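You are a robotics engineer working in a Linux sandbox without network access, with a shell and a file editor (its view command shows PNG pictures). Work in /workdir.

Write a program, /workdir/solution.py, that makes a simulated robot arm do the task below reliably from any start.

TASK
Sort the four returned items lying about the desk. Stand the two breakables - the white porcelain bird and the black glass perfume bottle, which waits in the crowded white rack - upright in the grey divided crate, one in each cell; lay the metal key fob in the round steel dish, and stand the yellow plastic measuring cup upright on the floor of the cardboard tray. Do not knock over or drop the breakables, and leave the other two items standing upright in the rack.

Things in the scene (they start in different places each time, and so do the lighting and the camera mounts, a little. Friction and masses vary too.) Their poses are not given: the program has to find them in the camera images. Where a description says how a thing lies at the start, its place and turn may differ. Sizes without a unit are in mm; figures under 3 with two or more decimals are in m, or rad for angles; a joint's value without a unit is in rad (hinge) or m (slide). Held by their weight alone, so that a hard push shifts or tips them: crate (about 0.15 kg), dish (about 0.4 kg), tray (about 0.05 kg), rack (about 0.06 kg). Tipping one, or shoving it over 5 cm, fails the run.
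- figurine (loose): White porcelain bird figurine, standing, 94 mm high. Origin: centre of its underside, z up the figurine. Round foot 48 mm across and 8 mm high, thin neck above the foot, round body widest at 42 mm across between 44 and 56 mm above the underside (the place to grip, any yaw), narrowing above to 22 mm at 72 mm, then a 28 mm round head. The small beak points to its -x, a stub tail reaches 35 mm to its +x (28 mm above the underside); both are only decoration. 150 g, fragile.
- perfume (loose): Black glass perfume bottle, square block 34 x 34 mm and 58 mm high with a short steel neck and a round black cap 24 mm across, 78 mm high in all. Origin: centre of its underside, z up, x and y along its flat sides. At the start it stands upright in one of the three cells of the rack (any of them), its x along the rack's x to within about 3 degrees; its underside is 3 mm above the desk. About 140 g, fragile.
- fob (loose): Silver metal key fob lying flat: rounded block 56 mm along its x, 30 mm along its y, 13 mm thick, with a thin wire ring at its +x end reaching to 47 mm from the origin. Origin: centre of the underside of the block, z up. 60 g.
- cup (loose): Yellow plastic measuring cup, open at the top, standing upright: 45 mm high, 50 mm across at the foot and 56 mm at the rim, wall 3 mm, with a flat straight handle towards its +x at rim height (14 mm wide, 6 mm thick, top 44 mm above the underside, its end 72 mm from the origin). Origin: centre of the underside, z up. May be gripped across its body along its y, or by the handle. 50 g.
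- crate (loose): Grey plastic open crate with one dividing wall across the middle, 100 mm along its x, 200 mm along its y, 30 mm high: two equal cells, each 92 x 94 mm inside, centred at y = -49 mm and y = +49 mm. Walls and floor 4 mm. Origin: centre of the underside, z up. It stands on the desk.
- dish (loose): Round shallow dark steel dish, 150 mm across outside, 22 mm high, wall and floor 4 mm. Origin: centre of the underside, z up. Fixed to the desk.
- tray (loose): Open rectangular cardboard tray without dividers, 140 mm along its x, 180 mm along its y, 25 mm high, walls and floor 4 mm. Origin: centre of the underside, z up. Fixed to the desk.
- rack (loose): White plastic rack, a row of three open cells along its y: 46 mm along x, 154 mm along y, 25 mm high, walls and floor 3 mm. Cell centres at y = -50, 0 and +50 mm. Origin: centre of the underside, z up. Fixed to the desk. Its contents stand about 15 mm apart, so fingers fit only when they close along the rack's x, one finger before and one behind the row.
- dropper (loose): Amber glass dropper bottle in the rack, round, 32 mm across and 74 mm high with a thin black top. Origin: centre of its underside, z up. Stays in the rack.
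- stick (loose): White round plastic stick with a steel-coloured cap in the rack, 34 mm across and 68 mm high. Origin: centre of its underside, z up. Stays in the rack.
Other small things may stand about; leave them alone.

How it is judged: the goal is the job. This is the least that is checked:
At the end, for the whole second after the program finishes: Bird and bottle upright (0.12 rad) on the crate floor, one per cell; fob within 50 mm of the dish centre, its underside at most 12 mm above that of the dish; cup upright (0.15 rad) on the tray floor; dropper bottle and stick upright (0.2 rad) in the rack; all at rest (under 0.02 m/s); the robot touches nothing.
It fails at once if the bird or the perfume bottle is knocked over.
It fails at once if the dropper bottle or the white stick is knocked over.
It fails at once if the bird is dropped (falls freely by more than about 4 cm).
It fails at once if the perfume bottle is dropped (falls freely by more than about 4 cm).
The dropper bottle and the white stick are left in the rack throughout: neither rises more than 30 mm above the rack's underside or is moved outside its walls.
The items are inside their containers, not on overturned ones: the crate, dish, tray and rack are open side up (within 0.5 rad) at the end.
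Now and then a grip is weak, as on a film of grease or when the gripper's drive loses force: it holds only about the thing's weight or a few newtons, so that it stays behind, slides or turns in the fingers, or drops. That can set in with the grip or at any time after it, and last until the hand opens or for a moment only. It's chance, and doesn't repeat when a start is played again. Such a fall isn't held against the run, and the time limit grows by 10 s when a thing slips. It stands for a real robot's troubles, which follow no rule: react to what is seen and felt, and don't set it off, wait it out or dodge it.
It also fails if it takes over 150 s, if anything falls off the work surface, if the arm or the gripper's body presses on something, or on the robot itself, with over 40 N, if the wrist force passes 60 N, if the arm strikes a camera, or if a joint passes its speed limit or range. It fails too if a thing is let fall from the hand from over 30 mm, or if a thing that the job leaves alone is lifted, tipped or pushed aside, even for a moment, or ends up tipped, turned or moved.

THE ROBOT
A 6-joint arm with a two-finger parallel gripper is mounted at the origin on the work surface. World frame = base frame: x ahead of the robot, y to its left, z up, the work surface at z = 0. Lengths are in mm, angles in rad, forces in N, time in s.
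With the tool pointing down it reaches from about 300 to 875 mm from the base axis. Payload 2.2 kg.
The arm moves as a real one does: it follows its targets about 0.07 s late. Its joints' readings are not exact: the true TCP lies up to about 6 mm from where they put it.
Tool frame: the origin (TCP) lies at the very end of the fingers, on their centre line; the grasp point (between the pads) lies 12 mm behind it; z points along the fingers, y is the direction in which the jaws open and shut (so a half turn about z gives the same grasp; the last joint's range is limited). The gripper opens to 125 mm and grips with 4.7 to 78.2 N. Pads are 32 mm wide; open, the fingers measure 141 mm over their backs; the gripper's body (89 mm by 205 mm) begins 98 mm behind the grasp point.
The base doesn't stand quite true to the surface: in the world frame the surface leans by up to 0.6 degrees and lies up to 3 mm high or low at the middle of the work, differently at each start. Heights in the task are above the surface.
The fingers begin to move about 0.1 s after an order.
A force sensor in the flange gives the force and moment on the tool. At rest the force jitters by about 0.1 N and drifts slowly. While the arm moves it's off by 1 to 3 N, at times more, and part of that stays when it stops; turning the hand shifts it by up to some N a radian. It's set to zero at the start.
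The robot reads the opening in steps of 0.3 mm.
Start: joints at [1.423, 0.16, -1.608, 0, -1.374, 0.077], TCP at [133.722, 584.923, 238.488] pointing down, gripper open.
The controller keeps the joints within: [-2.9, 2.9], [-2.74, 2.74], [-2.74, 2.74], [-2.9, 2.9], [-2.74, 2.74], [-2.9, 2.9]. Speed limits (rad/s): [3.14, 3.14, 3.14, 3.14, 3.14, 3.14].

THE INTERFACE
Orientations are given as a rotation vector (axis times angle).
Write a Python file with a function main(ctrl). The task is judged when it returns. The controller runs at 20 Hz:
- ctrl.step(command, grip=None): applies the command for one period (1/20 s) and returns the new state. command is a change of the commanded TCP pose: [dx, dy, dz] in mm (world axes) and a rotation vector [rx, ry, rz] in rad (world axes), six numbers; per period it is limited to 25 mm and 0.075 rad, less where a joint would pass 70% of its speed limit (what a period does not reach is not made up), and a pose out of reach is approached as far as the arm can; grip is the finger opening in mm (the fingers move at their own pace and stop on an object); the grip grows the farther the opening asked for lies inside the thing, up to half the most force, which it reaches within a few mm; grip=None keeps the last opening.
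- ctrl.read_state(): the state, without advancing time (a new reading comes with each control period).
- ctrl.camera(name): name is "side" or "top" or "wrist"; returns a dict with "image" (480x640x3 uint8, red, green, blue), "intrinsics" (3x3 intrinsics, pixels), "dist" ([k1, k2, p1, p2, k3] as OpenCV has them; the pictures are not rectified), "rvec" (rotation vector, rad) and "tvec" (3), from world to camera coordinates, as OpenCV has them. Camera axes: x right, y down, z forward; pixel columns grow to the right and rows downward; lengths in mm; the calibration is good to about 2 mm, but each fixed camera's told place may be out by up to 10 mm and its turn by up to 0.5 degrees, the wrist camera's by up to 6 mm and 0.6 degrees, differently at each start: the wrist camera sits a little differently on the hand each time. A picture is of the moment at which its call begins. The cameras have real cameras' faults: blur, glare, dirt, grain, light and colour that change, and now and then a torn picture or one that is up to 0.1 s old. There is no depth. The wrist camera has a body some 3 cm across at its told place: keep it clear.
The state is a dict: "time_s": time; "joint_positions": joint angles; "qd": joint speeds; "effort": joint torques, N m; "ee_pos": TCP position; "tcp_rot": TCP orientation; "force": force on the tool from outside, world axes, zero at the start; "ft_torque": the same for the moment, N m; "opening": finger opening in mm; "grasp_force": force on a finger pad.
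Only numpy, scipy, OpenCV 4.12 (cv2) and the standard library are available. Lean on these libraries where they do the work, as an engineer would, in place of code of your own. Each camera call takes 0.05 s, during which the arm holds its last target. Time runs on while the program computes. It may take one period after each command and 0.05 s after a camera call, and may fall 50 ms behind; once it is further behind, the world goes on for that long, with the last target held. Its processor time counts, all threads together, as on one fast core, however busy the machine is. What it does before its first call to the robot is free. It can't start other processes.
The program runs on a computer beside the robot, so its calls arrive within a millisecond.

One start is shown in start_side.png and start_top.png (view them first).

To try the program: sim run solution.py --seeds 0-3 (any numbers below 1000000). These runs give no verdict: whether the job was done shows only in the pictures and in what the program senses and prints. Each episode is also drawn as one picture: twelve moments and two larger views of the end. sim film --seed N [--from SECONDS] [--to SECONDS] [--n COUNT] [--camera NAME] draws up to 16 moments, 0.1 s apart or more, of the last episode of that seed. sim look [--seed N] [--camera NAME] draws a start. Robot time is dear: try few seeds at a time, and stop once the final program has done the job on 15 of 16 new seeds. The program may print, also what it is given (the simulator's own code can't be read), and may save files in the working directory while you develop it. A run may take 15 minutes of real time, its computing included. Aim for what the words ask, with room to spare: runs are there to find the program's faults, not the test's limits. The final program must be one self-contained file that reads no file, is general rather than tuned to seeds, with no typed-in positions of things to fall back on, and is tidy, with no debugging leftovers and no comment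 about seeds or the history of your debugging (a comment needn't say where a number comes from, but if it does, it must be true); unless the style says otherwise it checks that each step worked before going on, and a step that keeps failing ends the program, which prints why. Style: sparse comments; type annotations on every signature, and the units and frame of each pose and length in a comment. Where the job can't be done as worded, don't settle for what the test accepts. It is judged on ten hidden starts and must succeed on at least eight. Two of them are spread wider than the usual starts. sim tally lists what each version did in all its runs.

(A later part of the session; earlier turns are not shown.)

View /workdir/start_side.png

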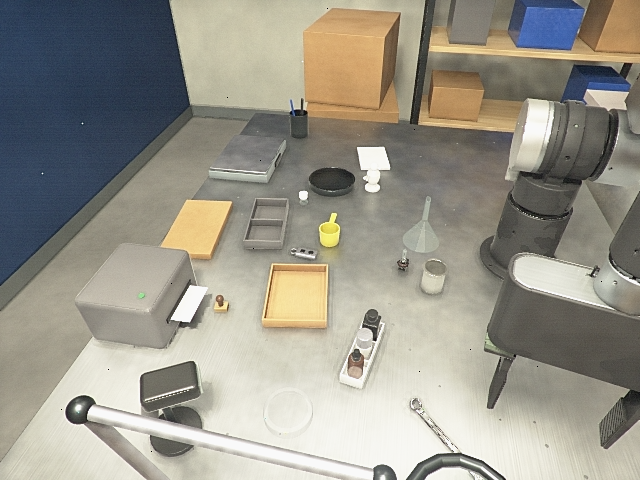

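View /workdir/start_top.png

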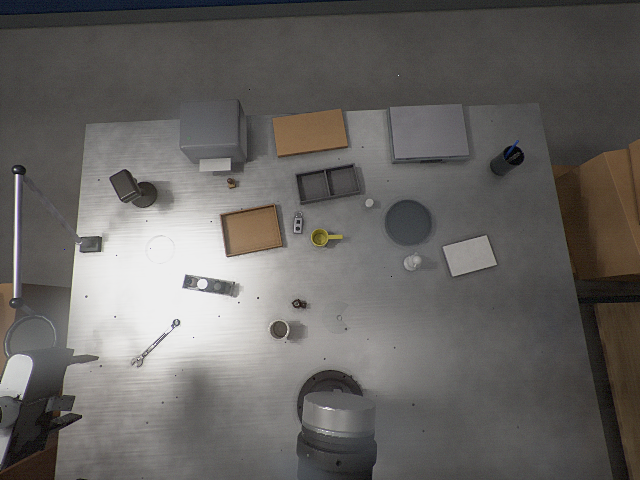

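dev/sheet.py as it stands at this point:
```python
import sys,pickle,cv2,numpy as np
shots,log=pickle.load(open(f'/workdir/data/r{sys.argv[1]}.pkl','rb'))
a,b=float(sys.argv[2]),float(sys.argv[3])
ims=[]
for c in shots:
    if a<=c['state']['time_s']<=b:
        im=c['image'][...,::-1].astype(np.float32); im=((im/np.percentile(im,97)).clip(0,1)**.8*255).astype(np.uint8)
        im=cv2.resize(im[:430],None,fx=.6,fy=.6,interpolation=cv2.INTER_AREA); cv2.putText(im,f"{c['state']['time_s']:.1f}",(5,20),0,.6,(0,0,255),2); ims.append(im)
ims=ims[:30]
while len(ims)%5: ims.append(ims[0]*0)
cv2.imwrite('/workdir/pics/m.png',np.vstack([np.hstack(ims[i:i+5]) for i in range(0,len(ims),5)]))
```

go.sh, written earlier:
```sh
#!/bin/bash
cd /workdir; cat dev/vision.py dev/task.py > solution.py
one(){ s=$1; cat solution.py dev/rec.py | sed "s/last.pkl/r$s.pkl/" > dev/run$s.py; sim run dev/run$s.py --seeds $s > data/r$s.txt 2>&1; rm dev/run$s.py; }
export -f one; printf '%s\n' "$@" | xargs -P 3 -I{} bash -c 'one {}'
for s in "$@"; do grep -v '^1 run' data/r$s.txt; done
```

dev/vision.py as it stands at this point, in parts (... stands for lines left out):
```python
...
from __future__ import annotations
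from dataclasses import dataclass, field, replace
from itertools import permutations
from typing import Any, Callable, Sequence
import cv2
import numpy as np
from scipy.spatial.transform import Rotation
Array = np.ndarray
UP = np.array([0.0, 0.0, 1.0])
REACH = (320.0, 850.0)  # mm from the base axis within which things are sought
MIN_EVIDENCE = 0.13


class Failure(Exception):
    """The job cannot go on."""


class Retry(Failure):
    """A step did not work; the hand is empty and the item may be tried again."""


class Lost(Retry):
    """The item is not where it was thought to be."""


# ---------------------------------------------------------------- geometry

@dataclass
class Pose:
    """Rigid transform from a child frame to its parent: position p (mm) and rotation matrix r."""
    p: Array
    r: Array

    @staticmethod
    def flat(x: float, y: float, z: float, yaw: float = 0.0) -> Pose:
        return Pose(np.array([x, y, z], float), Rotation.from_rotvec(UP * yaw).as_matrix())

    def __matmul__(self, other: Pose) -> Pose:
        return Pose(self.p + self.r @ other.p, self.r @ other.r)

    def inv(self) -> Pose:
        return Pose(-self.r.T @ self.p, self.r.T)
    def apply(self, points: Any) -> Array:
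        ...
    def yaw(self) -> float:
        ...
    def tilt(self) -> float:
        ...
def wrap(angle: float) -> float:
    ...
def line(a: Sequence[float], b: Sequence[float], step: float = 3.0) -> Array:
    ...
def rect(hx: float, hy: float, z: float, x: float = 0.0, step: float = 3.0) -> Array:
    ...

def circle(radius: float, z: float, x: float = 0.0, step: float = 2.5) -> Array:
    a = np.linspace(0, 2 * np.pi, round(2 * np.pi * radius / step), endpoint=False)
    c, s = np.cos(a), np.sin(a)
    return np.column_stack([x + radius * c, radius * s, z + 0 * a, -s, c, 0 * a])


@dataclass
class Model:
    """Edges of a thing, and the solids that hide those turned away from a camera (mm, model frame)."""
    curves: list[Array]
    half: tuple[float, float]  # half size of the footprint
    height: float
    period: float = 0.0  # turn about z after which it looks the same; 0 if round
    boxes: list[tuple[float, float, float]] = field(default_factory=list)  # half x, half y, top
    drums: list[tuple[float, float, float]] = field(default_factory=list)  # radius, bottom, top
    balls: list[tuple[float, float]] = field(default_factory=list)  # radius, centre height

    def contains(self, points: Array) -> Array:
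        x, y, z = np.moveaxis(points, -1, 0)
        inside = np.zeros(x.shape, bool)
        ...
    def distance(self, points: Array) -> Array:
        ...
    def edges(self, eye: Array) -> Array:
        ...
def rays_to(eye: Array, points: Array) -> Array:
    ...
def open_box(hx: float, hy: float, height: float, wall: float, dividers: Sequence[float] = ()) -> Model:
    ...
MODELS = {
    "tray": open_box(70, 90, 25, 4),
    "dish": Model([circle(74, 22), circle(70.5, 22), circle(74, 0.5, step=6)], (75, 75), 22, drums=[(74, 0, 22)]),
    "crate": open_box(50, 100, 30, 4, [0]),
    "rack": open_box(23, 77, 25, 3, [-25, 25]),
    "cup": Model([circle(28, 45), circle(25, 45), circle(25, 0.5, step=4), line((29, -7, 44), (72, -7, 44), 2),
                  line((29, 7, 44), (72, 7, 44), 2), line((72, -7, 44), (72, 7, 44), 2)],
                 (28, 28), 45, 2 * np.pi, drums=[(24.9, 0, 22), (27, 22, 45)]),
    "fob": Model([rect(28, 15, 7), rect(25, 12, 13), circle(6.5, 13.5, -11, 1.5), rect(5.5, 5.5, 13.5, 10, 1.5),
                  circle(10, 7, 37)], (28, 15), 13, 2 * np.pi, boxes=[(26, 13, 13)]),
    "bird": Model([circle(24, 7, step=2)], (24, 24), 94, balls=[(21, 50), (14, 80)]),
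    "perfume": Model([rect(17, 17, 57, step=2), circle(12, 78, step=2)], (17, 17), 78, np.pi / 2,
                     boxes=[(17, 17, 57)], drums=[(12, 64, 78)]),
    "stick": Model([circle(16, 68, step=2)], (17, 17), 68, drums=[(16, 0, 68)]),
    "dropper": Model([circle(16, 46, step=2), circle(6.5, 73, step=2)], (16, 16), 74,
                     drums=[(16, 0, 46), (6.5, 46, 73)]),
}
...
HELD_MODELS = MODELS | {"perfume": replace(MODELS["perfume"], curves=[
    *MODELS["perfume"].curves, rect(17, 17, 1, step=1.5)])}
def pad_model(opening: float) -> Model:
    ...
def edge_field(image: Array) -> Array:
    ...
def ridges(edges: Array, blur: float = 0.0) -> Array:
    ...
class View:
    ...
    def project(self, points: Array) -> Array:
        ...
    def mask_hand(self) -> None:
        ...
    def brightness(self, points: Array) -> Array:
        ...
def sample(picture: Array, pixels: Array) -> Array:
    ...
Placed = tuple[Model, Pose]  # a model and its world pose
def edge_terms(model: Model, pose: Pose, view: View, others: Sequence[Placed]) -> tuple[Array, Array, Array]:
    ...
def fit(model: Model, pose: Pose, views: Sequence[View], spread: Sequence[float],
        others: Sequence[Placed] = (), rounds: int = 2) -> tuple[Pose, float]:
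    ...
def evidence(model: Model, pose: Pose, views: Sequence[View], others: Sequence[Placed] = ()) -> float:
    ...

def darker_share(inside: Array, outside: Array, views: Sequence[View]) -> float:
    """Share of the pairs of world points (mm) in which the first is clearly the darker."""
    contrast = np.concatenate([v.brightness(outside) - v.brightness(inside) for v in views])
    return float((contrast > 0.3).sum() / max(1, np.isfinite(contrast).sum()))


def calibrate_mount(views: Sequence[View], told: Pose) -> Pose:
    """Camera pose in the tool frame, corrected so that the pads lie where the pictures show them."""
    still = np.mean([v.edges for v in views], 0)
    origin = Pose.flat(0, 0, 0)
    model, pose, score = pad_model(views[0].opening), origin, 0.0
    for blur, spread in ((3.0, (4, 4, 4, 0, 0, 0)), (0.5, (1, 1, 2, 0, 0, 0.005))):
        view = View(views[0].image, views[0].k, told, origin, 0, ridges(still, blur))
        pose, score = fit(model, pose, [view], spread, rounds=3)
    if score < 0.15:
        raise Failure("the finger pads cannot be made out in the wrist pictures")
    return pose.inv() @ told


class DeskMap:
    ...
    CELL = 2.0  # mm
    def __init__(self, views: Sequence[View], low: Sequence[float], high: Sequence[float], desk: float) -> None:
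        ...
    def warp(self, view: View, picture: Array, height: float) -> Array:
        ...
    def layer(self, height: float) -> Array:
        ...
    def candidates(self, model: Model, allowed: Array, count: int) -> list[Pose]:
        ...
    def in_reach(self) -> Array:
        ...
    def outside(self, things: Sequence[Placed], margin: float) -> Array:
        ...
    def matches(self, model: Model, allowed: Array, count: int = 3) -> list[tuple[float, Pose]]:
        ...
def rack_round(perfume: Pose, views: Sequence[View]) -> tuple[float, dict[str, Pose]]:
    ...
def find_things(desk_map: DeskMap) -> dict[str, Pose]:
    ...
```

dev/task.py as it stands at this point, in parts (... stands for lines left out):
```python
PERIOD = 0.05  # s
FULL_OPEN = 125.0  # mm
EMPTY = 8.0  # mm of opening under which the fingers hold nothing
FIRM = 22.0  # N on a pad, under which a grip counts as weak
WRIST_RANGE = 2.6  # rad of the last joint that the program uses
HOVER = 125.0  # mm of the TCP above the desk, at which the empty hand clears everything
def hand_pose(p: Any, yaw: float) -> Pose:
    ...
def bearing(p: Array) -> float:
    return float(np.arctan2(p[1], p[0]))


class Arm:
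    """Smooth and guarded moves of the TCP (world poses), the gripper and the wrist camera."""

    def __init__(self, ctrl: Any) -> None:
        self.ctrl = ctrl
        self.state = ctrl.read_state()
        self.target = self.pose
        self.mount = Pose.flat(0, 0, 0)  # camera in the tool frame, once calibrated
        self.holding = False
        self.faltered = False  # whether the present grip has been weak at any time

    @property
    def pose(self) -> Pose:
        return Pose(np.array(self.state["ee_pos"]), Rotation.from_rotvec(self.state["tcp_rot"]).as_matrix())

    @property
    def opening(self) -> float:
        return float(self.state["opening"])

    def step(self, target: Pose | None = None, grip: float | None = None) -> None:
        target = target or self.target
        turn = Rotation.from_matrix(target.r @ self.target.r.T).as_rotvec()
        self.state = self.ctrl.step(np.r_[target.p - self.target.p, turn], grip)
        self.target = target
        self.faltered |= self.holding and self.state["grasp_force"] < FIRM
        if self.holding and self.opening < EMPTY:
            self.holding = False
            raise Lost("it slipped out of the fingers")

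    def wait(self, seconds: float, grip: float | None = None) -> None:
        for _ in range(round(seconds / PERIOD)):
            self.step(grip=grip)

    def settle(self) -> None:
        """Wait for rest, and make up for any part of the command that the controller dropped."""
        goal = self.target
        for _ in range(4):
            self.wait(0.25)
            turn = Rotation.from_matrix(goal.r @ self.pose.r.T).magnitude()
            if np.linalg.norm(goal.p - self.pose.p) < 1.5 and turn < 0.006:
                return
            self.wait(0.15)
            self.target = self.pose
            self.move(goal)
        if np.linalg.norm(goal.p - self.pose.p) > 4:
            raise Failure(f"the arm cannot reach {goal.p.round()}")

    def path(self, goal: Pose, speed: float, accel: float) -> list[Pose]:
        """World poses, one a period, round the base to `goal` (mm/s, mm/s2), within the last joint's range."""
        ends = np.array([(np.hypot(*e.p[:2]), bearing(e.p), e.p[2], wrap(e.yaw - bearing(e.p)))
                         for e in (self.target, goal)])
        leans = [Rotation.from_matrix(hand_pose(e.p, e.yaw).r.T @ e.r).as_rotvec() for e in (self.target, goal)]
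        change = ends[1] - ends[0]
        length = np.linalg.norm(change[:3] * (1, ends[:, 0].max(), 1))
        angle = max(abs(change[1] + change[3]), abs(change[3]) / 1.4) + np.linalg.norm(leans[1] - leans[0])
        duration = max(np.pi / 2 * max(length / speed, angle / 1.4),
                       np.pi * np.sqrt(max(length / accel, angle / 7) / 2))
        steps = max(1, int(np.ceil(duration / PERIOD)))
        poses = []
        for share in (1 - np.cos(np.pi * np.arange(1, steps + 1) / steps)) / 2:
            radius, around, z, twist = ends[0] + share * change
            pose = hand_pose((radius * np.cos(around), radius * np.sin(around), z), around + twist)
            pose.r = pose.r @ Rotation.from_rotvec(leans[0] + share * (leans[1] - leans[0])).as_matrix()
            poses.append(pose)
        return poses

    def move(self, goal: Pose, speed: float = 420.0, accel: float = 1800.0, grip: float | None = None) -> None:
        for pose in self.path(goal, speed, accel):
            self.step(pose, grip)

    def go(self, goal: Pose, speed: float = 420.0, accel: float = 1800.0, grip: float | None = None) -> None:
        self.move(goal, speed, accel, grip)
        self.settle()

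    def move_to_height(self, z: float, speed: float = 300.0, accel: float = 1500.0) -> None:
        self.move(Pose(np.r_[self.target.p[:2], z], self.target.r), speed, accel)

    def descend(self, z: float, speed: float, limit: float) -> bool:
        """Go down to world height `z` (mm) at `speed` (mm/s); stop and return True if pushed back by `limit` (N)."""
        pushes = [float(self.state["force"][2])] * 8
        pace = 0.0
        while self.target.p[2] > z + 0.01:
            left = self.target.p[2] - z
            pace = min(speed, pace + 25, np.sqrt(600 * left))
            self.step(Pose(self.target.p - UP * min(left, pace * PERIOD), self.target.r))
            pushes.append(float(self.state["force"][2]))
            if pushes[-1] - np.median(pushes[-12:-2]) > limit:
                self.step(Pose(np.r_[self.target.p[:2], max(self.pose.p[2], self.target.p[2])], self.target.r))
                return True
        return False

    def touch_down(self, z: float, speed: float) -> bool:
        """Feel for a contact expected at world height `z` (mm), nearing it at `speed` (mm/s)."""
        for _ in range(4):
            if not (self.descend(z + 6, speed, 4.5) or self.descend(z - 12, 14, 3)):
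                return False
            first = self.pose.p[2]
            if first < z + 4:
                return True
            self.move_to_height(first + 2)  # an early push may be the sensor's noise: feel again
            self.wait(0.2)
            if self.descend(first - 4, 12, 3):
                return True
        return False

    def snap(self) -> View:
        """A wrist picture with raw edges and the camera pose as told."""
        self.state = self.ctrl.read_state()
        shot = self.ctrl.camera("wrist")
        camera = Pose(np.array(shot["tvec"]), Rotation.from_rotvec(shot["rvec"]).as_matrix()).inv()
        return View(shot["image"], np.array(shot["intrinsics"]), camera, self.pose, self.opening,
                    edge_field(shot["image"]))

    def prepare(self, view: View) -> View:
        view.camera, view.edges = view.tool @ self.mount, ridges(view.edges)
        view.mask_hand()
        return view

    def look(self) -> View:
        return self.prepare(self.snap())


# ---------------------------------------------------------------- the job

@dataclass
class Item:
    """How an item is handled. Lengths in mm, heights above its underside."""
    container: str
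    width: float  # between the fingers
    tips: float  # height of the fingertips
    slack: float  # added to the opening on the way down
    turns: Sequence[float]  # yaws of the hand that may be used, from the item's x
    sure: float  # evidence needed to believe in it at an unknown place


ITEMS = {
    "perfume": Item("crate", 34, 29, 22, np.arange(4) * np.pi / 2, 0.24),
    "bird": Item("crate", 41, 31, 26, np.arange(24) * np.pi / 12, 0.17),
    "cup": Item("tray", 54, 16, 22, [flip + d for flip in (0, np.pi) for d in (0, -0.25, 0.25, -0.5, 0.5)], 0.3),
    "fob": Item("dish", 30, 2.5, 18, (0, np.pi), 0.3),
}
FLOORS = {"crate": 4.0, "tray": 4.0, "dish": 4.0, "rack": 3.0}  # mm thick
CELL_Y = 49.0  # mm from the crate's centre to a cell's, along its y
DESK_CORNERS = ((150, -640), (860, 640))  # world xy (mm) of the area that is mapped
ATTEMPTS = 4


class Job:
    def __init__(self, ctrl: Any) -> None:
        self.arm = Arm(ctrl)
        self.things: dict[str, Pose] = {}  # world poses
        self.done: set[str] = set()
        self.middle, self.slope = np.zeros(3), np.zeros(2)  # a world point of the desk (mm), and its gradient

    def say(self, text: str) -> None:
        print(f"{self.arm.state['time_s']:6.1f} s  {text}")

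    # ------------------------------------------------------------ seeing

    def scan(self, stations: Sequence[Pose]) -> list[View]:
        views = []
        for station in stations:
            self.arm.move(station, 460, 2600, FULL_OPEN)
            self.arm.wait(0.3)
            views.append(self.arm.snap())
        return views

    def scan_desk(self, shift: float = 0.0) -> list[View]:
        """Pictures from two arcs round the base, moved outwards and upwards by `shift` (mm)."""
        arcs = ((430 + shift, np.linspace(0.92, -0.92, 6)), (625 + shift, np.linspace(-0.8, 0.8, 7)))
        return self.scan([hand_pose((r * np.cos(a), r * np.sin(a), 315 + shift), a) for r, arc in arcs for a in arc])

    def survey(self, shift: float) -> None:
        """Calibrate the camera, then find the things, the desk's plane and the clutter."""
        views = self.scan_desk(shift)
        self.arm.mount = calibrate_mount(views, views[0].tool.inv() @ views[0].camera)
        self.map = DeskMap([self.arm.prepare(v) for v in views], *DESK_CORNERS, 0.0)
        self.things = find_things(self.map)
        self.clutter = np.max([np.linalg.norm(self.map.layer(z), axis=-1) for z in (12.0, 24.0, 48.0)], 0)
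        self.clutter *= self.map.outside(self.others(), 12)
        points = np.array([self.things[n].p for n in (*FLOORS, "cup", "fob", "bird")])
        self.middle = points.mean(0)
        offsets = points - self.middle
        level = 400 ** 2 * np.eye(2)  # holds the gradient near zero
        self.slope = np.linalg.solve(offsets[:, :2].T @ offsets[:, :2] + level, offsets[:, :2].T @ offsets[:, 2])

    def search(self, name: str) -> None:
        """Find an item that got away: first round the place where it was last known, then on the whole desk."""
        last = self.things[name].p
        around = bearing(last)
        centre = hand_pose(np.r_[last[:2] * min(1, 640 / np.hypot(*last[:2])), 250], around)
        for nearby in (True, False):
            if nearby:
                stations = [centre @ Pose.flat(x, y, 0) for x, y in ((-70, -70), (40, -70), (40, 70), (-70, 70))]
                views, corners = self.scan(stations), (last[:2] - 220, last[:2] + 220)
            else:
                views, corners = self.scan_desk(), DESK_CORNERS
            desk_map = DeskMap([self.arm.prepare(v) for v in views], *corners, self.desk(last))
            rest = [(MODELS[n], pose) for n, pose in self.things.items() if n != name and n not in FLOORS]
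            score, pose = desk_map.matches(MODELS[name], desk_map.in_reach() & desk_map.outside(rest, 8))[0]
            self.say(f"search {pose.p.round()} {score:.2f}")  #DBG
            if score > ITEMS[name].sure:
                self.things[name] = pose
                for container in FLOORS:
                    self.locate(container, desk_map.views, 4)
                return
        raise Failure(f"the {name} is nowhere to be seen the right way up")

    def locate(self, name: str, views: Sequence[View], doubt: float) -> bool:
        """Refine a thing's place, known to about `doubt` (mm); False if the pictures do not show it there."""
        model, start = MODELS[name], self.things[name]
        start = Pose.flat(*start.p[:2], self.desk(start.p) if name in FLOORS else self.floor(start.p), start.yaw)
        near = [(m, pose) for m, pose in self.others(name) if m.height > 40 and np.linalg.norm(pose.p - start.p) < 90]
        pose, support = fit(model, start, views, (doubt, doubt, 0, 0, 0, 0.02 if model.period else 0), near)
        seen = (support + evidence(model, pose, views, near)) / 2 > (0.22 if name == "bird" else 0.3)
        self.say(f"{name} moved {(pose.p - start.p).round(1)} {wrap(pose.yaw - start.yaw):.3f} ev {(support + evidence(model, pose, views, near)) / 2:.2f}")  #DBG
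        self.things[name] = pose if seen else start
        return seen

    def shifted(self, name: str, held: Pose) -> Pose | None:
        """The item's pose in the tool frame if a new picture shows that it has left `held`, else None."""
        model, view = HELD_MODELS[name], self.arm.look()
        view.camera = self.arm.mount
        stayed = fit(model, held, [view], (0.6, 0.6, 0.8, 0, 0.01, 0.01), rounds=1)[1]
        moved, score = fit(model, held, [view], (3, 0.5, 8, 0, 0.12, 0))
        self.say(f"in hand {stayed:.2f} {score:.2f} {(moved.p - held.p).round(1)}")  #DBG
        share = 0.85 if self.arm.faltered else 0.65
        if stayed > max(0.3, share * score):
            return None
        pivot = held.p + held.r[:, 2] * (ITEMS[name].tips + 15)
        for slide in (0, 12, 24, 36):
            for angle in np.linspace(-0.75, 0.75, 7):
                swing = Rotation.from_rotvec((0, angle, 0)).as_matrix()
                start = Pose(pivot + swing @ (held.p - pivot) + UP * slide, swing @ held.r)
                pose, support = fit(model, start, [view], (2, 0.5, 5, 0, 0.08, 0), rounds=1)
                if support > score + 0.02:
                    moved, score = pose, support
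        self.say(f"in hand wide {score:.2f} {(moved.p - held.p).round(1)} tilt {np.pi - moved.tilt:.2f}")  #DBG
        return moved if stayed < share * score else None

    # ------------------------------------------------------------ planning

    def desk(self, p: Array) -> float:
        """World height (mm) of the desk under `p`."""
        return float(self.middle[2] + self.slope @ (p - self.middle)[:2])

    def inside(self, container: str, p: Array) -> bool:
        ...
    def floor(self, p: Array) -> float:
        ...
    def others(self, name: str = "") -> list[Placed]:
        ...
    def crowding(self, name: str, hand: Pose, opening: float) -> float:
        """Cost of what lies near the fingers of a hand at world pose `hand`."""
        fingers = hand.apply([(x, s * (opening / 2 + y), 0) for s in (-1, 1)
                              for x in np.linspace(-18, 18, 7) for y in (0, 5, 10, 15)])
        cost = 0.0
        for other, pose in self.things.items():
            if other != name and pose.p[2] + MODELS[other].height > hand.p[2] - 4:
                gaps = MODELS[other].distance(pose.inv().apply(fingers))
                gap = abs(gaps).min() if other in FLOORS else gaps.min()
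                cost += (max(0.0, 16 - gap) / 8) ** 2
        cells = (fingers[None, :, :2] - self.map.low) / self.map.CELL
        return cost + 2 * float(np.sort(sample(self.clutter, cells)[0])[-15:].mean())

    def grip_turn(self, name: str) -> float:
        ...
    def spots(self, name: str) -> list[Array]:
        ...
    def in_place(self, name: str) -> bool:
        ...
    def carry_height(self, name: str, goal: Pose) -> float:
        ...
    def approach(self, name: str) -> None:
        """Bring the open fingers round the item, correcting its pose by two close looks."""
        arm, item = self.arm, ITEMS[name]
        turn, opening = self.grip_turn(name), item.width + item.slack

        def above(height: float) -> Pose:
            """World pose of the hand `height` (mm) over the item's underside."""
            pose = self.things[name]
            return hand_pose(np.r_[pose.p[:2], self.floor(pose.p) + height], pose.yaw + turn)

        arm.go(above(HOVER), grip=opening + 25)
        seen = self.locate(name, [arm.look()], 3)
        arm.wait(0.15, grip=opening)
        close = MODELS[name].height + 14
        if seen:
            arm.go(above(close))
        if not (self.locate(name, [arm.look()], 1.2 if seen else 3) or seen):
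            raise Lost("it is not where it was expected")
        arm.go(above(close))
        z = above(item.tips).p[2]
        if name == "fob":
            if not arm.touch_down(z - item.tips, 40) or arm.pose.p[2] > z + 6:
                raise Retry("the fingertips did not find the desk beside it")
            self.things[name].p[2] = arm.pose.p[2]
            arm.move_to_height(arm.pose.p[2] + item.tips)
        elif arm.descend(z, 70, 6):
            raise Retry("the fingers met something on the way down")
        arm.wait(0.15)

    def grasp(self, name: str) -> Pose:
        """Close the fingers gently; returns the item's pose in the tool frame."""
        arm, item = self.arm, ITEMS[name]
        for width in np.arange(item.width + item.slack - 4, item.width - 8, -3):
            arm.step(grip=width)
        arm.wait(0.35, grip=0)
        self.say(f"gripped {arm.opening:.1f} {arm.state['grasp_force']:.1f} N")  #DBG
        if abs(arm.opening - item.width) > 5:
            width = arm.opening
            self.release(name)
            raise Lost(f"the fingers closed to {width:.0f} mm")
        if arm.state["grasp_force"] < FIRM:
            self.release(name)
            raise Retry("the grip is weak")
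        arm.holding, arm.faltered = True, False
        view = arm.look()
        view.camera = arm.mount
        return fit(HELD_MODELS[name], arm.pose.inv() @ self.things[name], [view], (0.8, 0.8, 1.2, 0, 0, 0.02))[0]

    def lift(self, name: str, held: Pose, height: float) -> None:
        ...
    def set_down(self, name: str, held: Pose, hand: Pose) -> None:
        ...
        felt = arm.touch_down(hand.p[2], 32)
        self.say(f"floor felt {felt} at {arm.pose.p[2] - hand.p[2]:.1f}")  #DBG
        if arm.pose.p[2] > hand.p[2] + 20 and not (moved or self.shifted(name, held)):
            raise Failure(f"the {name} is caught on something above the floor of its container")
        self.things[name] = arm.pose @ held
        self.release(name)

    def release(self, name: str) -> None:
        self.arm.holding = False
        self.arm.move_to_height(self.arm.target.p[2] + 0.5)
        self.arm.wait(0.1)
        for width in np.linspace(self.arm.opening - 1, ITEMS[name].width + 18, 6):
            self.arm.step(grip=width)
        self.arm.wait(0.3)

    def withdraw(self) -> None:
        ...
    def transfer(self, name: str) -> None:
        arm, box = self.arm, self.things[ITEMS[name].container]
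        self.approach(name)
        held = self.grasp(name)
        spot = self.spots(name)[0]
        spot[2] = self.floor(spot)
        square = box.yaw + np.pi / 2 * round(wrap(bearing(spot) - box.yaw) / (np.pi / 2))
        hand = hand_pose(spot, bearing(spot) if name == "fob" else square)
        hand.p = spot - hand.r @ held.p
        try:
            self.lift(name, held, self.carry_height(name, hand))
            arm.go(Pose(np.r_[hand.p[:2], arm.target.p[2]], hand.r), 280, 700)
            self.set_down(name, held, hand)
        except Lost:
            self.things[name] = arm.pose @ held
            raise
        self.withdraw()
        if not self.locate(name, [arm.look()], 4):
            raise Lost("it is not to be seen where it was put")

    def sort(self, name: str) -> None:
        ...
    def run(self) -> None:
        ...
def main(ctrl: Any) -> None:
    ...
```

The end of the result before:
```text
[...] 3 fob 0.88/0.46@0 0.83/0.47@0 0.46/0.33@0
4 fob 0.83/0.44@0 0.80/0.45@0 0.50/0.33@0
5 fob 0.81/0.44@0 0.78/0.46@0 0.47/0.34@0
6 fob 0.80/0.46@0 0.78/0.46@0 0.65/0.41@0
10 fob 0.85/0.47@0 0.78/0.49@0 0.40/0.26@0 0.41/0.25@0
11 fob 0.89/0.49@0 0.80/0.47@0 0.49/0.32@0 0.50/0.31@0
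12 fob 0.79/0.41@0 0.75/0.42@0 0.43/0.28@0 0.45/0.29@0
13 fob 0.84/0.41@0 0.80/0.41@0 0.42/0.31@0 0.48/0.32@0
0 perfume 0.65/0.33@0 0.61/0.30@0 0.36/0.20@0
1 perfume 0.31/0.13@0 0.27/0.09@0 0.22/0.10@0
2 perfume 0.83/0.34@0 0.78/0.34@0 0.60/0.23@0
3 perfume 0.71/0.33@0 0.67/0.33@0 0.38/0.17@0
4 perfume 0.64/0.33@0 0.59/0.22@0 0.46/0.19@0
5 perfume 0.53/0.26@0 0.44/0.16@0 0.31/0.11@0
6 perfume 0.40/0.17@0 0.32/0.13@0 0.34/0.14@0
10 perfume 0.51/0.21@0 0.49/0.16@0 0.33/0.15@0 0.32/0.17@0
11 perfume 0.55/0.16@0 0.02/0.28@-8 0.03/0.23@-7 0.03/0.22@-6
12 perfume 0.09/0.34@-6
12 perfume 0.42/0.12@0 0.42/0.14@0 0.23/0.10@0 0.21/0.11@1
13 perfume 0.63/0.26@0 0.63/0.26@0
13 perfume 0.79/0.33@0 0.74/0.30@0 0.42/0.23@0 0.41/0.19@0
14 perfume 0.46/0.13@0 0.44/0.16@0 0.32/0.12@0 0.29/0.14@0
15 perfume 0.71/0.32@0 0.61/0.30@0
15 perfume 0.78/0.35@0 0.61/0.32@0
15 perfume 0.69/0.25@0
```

```bash
cd /workdir/dev; python3 - <<'E'
s=open('vision.py').read()
s=s.replace('''def calibrate_mount(''','''def has_moved(before: View, now: View, outline: Array) -> bool:
    """Whether the edges within `outline` (pixels) match better shifted up or down the picture than in place."""
    mask = np.zeros_like(before.free)
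    cv2.fillConvexPoly(mask, cv2.convexHull(outline.astype(np.int32)), 1)
    mask = cv2.dilate(mask, np.ones((7, 7))) * before.free * now.free
    rows, columns = np.nonzero(mask)
    shifts = np.arange(-24, 25)
    shifted = now.edges[np.clip(rows + shifts[:, None], 0, len(mask) - 1), columns].reshape(len(shifts), -1)
    match = shifted @ before.edges[rows, columns].ravel() / (np.linalg.norm(shifted, axis=1) + 1e-6)
    return bool(match[abs(shifts) <= 1].max() < match[abs(shifts) >= 3].max())


def calibrate_mount(''')
s=s.replace('raise Failure("the finger pads','raise Retry("the finger pads')
s=s.replace('the hand is empty and the item may be tried again.','the hand is empty and it may be tried again.')
open('vision.py','w').write(s)
t=open('task.py').read()
def rep(a,b):
    global t
    assert a in t,a
    t=t.replace(a,b)
a=t.index("    def shifted("); b=t.index("    # ------------------------------------------------------------ planning")
t=t[:a]+'''    def look_in_hand(self) -> View:
        """A wrist picture whose camera pose is in the tool frame."""
        return replace(self.arm.look(), camera=self.arm.mount)

    def slipped(self, name: str, hold: Hold) -> bool:
        """Whether the item has moved in the fingers; a second picture must agree."""
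        edges = HELD_MODELS[name].edges(hold.pose.inv().apply(self.arm.mount.p))
        outline = hold.view.project(hold.pose.apply(edges[:, :3]))
        return abs(self.arm.opening - hold.opening) > 2.5 or all(
            has_moved(hold.view, self.look_in_hand(), outline) for _ in range(2))

    def pose_in_hand(self, name: str, held: Pose) -> Pose:
        """Tool-frame pose of an item that may have slid down from `held`, or swung about the closing axis."""
        view, options = self.look_in_hand(), []
        pivot = held.p + held.r[:, 2] * (ITEMS[name].tips + 15)
        for slide in (0, 12, 24, 36):
            for angle in np.linspace(-0.75, 0.75, 7):
                swing = Rotation.from_rotvec((0, angle, 0)).as_matrix()
                start = Pose(pivot + swing @ (held.p - pivot) + UP * slide, swing @ held.r)
                pose, support = fit(HELD_MODELS[name], start, [view], (2, 0.5, 5, 0, 0.08, 0), rounds=1)
                options.append((support - 0.15 * abs(angle), pose))
        merit, pose = max(options, key=lambda option: option[0])
        self.say(f"in hand wide {merit:.2f} {(pose.p - held.p).round(1)} tilt {np.pi - pose.tilt:.2f}")  #DBG
        return pose if merit > 0.4 else held

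'''+t[b:]
rep('''        self.faltered |= self.holding and self.state["grasp_force"] < FIRM
''','')
rep('''        self.faltered = False  # whether the present grip has been weak at any time
''','')
rep("arm.holding, arm.faltered = True, False","arm.holding = True")
rep('''ITEMS = {''','''@dataclass
class Hold:
    """An item as it was gripped: its pose in the tool frame, the opening (mm) and a picture of it."""
    pose: Pose
    opening: float
    view: View


ITEMS = {''')
rep('''    def grasp(self, name: str) -> Pose:
        """Close the fingers gently; returns the item's pose in the tool frame."""''','''    def grasp(self, name: str) -> Hold:''')
rep('''        view = arm.look()
        view.camera = arm.mount
        return fit(HELD_MODELS[name], arm.pose.inv() @ self.things[name], [view], (0.8, 0.8, 1.2, 0, 0, 0.02))[0]
''','''        return Hold(arm.pose.inv() @ self.things[name], arm.opening, self.look_in_hand())
''')
a=t.index("    def lift("); b=t.index("    def release(")
t=t[:a]+'''    def lift(self, name: str, hold: Hold, height: float) -> None:
        """Raise the item's underside to world `height` (mm) in two stages; put it back if it slips."""
        arm = self.arm
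        start = arm.target.p[2]
        for z, speed in ((start + 12, 50), (height + hold.pose.p[2], 180)):
            arm.move_to_height(z, speed, 600)
            arm.wait(0.25)
            if arm.state["grasp_force"] < FIRM or self.slipped(name, hold):
                if not arm.descend(start + 60, 110, 6):
                    arm.touch_down(start, 35)
                self.release(name)
                raise Retry("the grip did not hold, so it was put back")

    def set_down(self, name: str, hold: Hold, hand: Pose) -> None:
        """Lower the item onto its container's floor; `hand` is the world pose at which it should touch."""
        arm, held = self.arm, hold.pose
        askew = name in self.fallen or self.slipped(name, hold)
        if not askew:
            arm.descend(hand.p[2] + 40, 110, 6)
            arm.wait(0.2)
            askew = self.slipped(name, hold)
        if askew:
            self.say(f"{name}: it may have shifted in the fingers")
            spot = (hand @ held).p
            held = self.pose_in_hand(name, held)
            lean = Rotation.align_vectors(UP, (hand @ held).r[:, 2])[0].as_rotvec()
            angle = np.linalg.norm(lean) + 1e-9
            r = Rotation.from_rotvec(lean / angle * np.clip(angle - 0.12, 0, 0.35)).as_matrix() @ hand.r
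            hand = Pose(spot - r @ held.p, r)
            arm.go(Pose(np.r_[hand.p[:2], max(arm.target.p[2], hand.p[2] + 35)], r), 100, 400)
        felt = arm.touch_down(hand.p[2], 32, 30 if askew else 12)
        self.say(f"floor felt {felt} at {arm.pose.p[2] - hand.p[2]:.1f}")  #DBG
        if arm.pose.p[2] > hand.p[2] + 18 and not (askew or self.slipped(name, hold)):
            raise Failure(f"the {name} is caught on something above the floor of its container")
        self.things[name] = arm.pose @ held
        self.release(name)

'''+t[b:]
rep("arm.touch_down(hand.p[2], 32, 30 if askew else 12)","arm.touch_down(hand.p[2], 32, 25 if askew and name != \"fob\" else 12)")
rep('''    def touch_down(self, z: float, speed: float) -> bool:
        """Feel for a contact expected at world height `z` (mm), nearing it at `speed` (mm/s)."""''','''    def touch_down(self, z: float, speed: float, beyond: float = 12.0) -> bool:
        """Near world height `z` (mm) at `speed` (mm/s), then feel for contact down to `beyond` (mm) under it."""''')
rep("self.descend(z - 12, 14, 3)","self.descend(z - beyond, 14, 3)")
rep(' 25 if askew and name != "fob" else 12',' 25 if askew else 12')
rep('''        held = self.grasp(name)
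''','''        hold = self.grasp(name)
''')
rep("hand.p = spot - hand.r @ held.p","hand.p = spot - hand.r @ hold.pose.p")
rep("self.lift(name, held, self","self.lift(name, hold, self")
rep("self.set_down(name, held, hand)","self.set_down(name, hold, hand)")
rep('''        except Lost:
            self.things[name] = arm.pose @ held''','''        except Lost:
            self.fallen.add(name)
            self.things[name] = arm.pose @ hold.pose''')
rep('''        self.done: set[str] = set()
''','''        self.done: set[str] = set()
        self.fallen: set[str] = set()
        self.blocked: list[Pose] = []  # world poses of the hand at which the fingers met something
''')
rep('''                    self.locate(container, desk_map.views, 4)''','''                    if MODELS[container].distance(self.things[container].inv().apply(pose.p)) < 100:
                        self.locate(container, desk_map.views, 4)''')
rep('''            raise Retry("the fingers met''','''            self.blocked.append(arm.pose)
            raise Retry("the fingers met''')
rep('''        cost = 0.0
''','''        cost = sum(4.0 for old in self.blocked
                   if np.linalg.norm((old.p - hand.p)[:2]) < 15 and abs(np.sin(old.yaw - hand.yaw)) < 0.3)
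''')
rep("ATTEMPTS = 4","ATTEMPTS = 5")
open('task.py','w').write(t)
E
grep -n "def touch_down" -A16 task.py;  (F="1:(3.0,2),2:(3.0,2),3:(3.0,2)" ./go.sh 16 > o1 &  F="3:(3.0,6),5:(3.0,6)" ./go.sh 17 > o2 & F="" ./go.sh 15 > o3; wait); cat o1 o2 o3 | grep -v -e evidence
```

```text
111:    def touch_down(self, z: float, speed: float, beyond: float = 12.0) -> bool:
112-        """Near world height `z` (mm) at `speed` (mm/s), then feel for contact down to `beyond` (mm) under it."""
113-        for _ in range(4):
114-            if not (self.descend(z + 6, speed, 4.5) or self.descend(z - beyond, 14, 3)):
115-                return False
116-            first = self.pose.p[2]
117-            if first < z + 4:
118-                return True
119-            self.move_to_height(first + 2)  # an early push may be the sensor's noise: feel again
120-            self.wait(0.2)
121-            if self.descend(first - 4, 12, 3):
122-                return True
123-        return False
124-
125-    def snap(self) -> View:
126-        """A wrist picture with raw edges and the camera pose as told."""
127-        self.state = self.ctrl.read_state()
seed 16: ran (63.47 s, 8.57 s of it while the program computed)
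  peaks (forces smoothed over 0.04 s; joint_speed as a share of its limit): {'wrist_N': 5.1, 'joint_speed': 0.47}
  printed:
      25.0 s  perfume moved [2.1 0.  0. ] -0.006 ev 0.61
      25.8 s  perfume moved [ 0.2 -0.2  0. ] -0.007 ev 0.61
      28.1 s  gripped 33.9 38.8 N
    INJECT 30.825 [ 500. -269.  148.]
      31.2 s  perfume: it slipped out of the fingers
      35.0 s  search [ 513. -295.    4.] 0.54
      35.0 s  crate moved [ 1.1 -0.2 -0. ] -0.002 ev 0.75
      35.0 s  rack moved [-3.   0.3  0. ] -0.036 ev 0.68
      36.6 s  perfume moved [ 1.6 -0.9 -0. ] -0.008 ev 0.56
      37.4 s  perfume moved [ 0.3 -0.5 -0. ] -0.001 ev 0.42
      39.7 s  gripped 34.5 39.3 N
    INJECT 42.3917 [ 573. -362.  147.]
      42.7 s  perfume: it slipped out of the fingers
      46.6 s  search [ 475. -238.   13.] 0.14
      61.6 s  search [ 574. -363.    1.] 0.19
    Stopped: the perfume is nowhere to be seen the right way up
seed 16 drawn, picture: /workdir/pics/film_26_16.png
seed 17: ran (82.34 s, 7.64 s of it while the program computed)
  peaks (forces smoothed over 0.04 s; joint_speed as a share of its limit): {'wrist_N': 12.54, 'joint_speed': 0.45}
  printed:
      24.4 s  perfume moved [ 1.5 -1.3  0. ] 0.004 ev 0.46
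      25.7 s  perfume moved [-0.1 -0.6  0. ] 0.005 ev 0.40
      28.0 s  gripped 33.9 39.1 N
      35.1 s  floor felt True at 1.2
      36.7 s  perfume moved [-2.3 -0.4 -0. ] -0.007 ev 0.63
      36.7 s  the perfume is in the crate
      38.1 s  bird moved [ 2.   0.2 -0. ] 0.000 ev 0.49
      38.8 s  bird moved [ 0.1 -0.  -0. ] 0.000 ev 0.52
      41.4 s  gripped 41.0 39.1 N
      47.2 s  floor felt True at 1.0
      48.8 s  bird moved [-1.9  0.3 -0. ] 0.000 ev 0.62
      48.8 s  the bird is in the crate
      50.4 s  cup moved [1.1 0.1 0. ] 0.002 ev 0.71
      51.3 s  cup moved [ 0.3 -0.1  0. ] 0.006 ev 0.55
      53.4 s  gripped 54.8 39.0 N
    INJECT 56.0917 [ 445. -114.  155.]
      59.7 s  cup: it may have shifted in the fingers
      59.7 s  in hand wide 0.78 [-8.4 -0.1  2.8] tilt 0.21
      61.9 s  floor felt True at 0.6
      63.7 s  cup moved [-0.2  0.4  0. ] -0.000 ev 0.83
      63.7 s  the cup is in the tray
      65.7 s  fob moved [ 1.9  0.5 -0. ] -0.011 ev 0.81
      66.7 s  fob moved [0.2 0.1 0. ] -0.002 ev 0.68
      69.4 s  gripped 29.8 39.1 N
      79.3 s  floor felt True at -0.8
      81.0 s  fob moved [-0.5  0.   0. ] -0.005 ev 0.82
      81.0 s  the fob is in the dish
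    All four items are sorted.
seed 17 drawn, picture: /workdir/pics/film_27_17.png
seed 15: ran (80.65 s, 7.2 s of it while the program computed)
  peaks (forces smoothed over 0.04 s; joint_speed as a share of its limit): {'wrist_N': 15.49, 'joint_speed': 0.44}
  printed:
      23.4 s  perfume moved [ 3.3 -2.4  0. ] -0.010 ev 0.42
      24.1 s  perfume moved [ 0.6  0.7 -0. ] -0.008 ev 0.28
      26.4 s  gripped 33.9 39.1 N
      33.4 s  floor felt True at 1.5
      35.0 s  perfume moved [-1.5 -0.7 -0. ] 0.007 ev 0.34
      35.0 s  the perfume is in the crate
      37.6 s  bird moved [ 4.5 -0.7  0. ] 0.000 ev 0.39
      38.8 s  bird moved [ 0.2  0.2 -0. ] 0.000 ev 0.44
      41.8 s  gripped 41.0 39.1 N
      49.2 s  floor felt True at 1.8
      50.9 s  bird moved [-2.2  1.1  0. ] 0.000 ev 0.38
      50.9 s  the bird is in the crate
      52.2 s  cup moved [ 3.4 -1.3  0. ] 0.002 ev 0.55
      53.1 s  cup moved [ 1.1 -1.1 -0. ] 0.001 ev 0.33
      55.2 s  gripped 54.8 39.0 N
      62.8 s  floor felt True at 3.7
      64.5 s  cup moved [-3.3 -0.3  0. ] 0.001 ev 0.79
      64.5 s  the cup is in the tray
      67.5 s  fob moved [ 2.4 -2.5  0. ] 0.009 ev 0.68
      68.5 s  fob moved [ 0.4 -1.7  0. ] 0.002 ev 0.45
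      71.5 s  gripped 29.8 39.1 N
      77.6 s  floor felt True at -4.2
      79.3 s  fob moved [-2.4  2.2  0. ] -0.004 ev 0.80
      79.3 s  the fob is in the dish
    All four items are sorted.
seed 15 drawn, picture: /workdir/pics/film_28_15.png
```

View /workdir/pics/film_26_16.png

```bash
cd /workdir/dev; python3 sheet.py 16 30 47
```

View /workdir/pics/m.png

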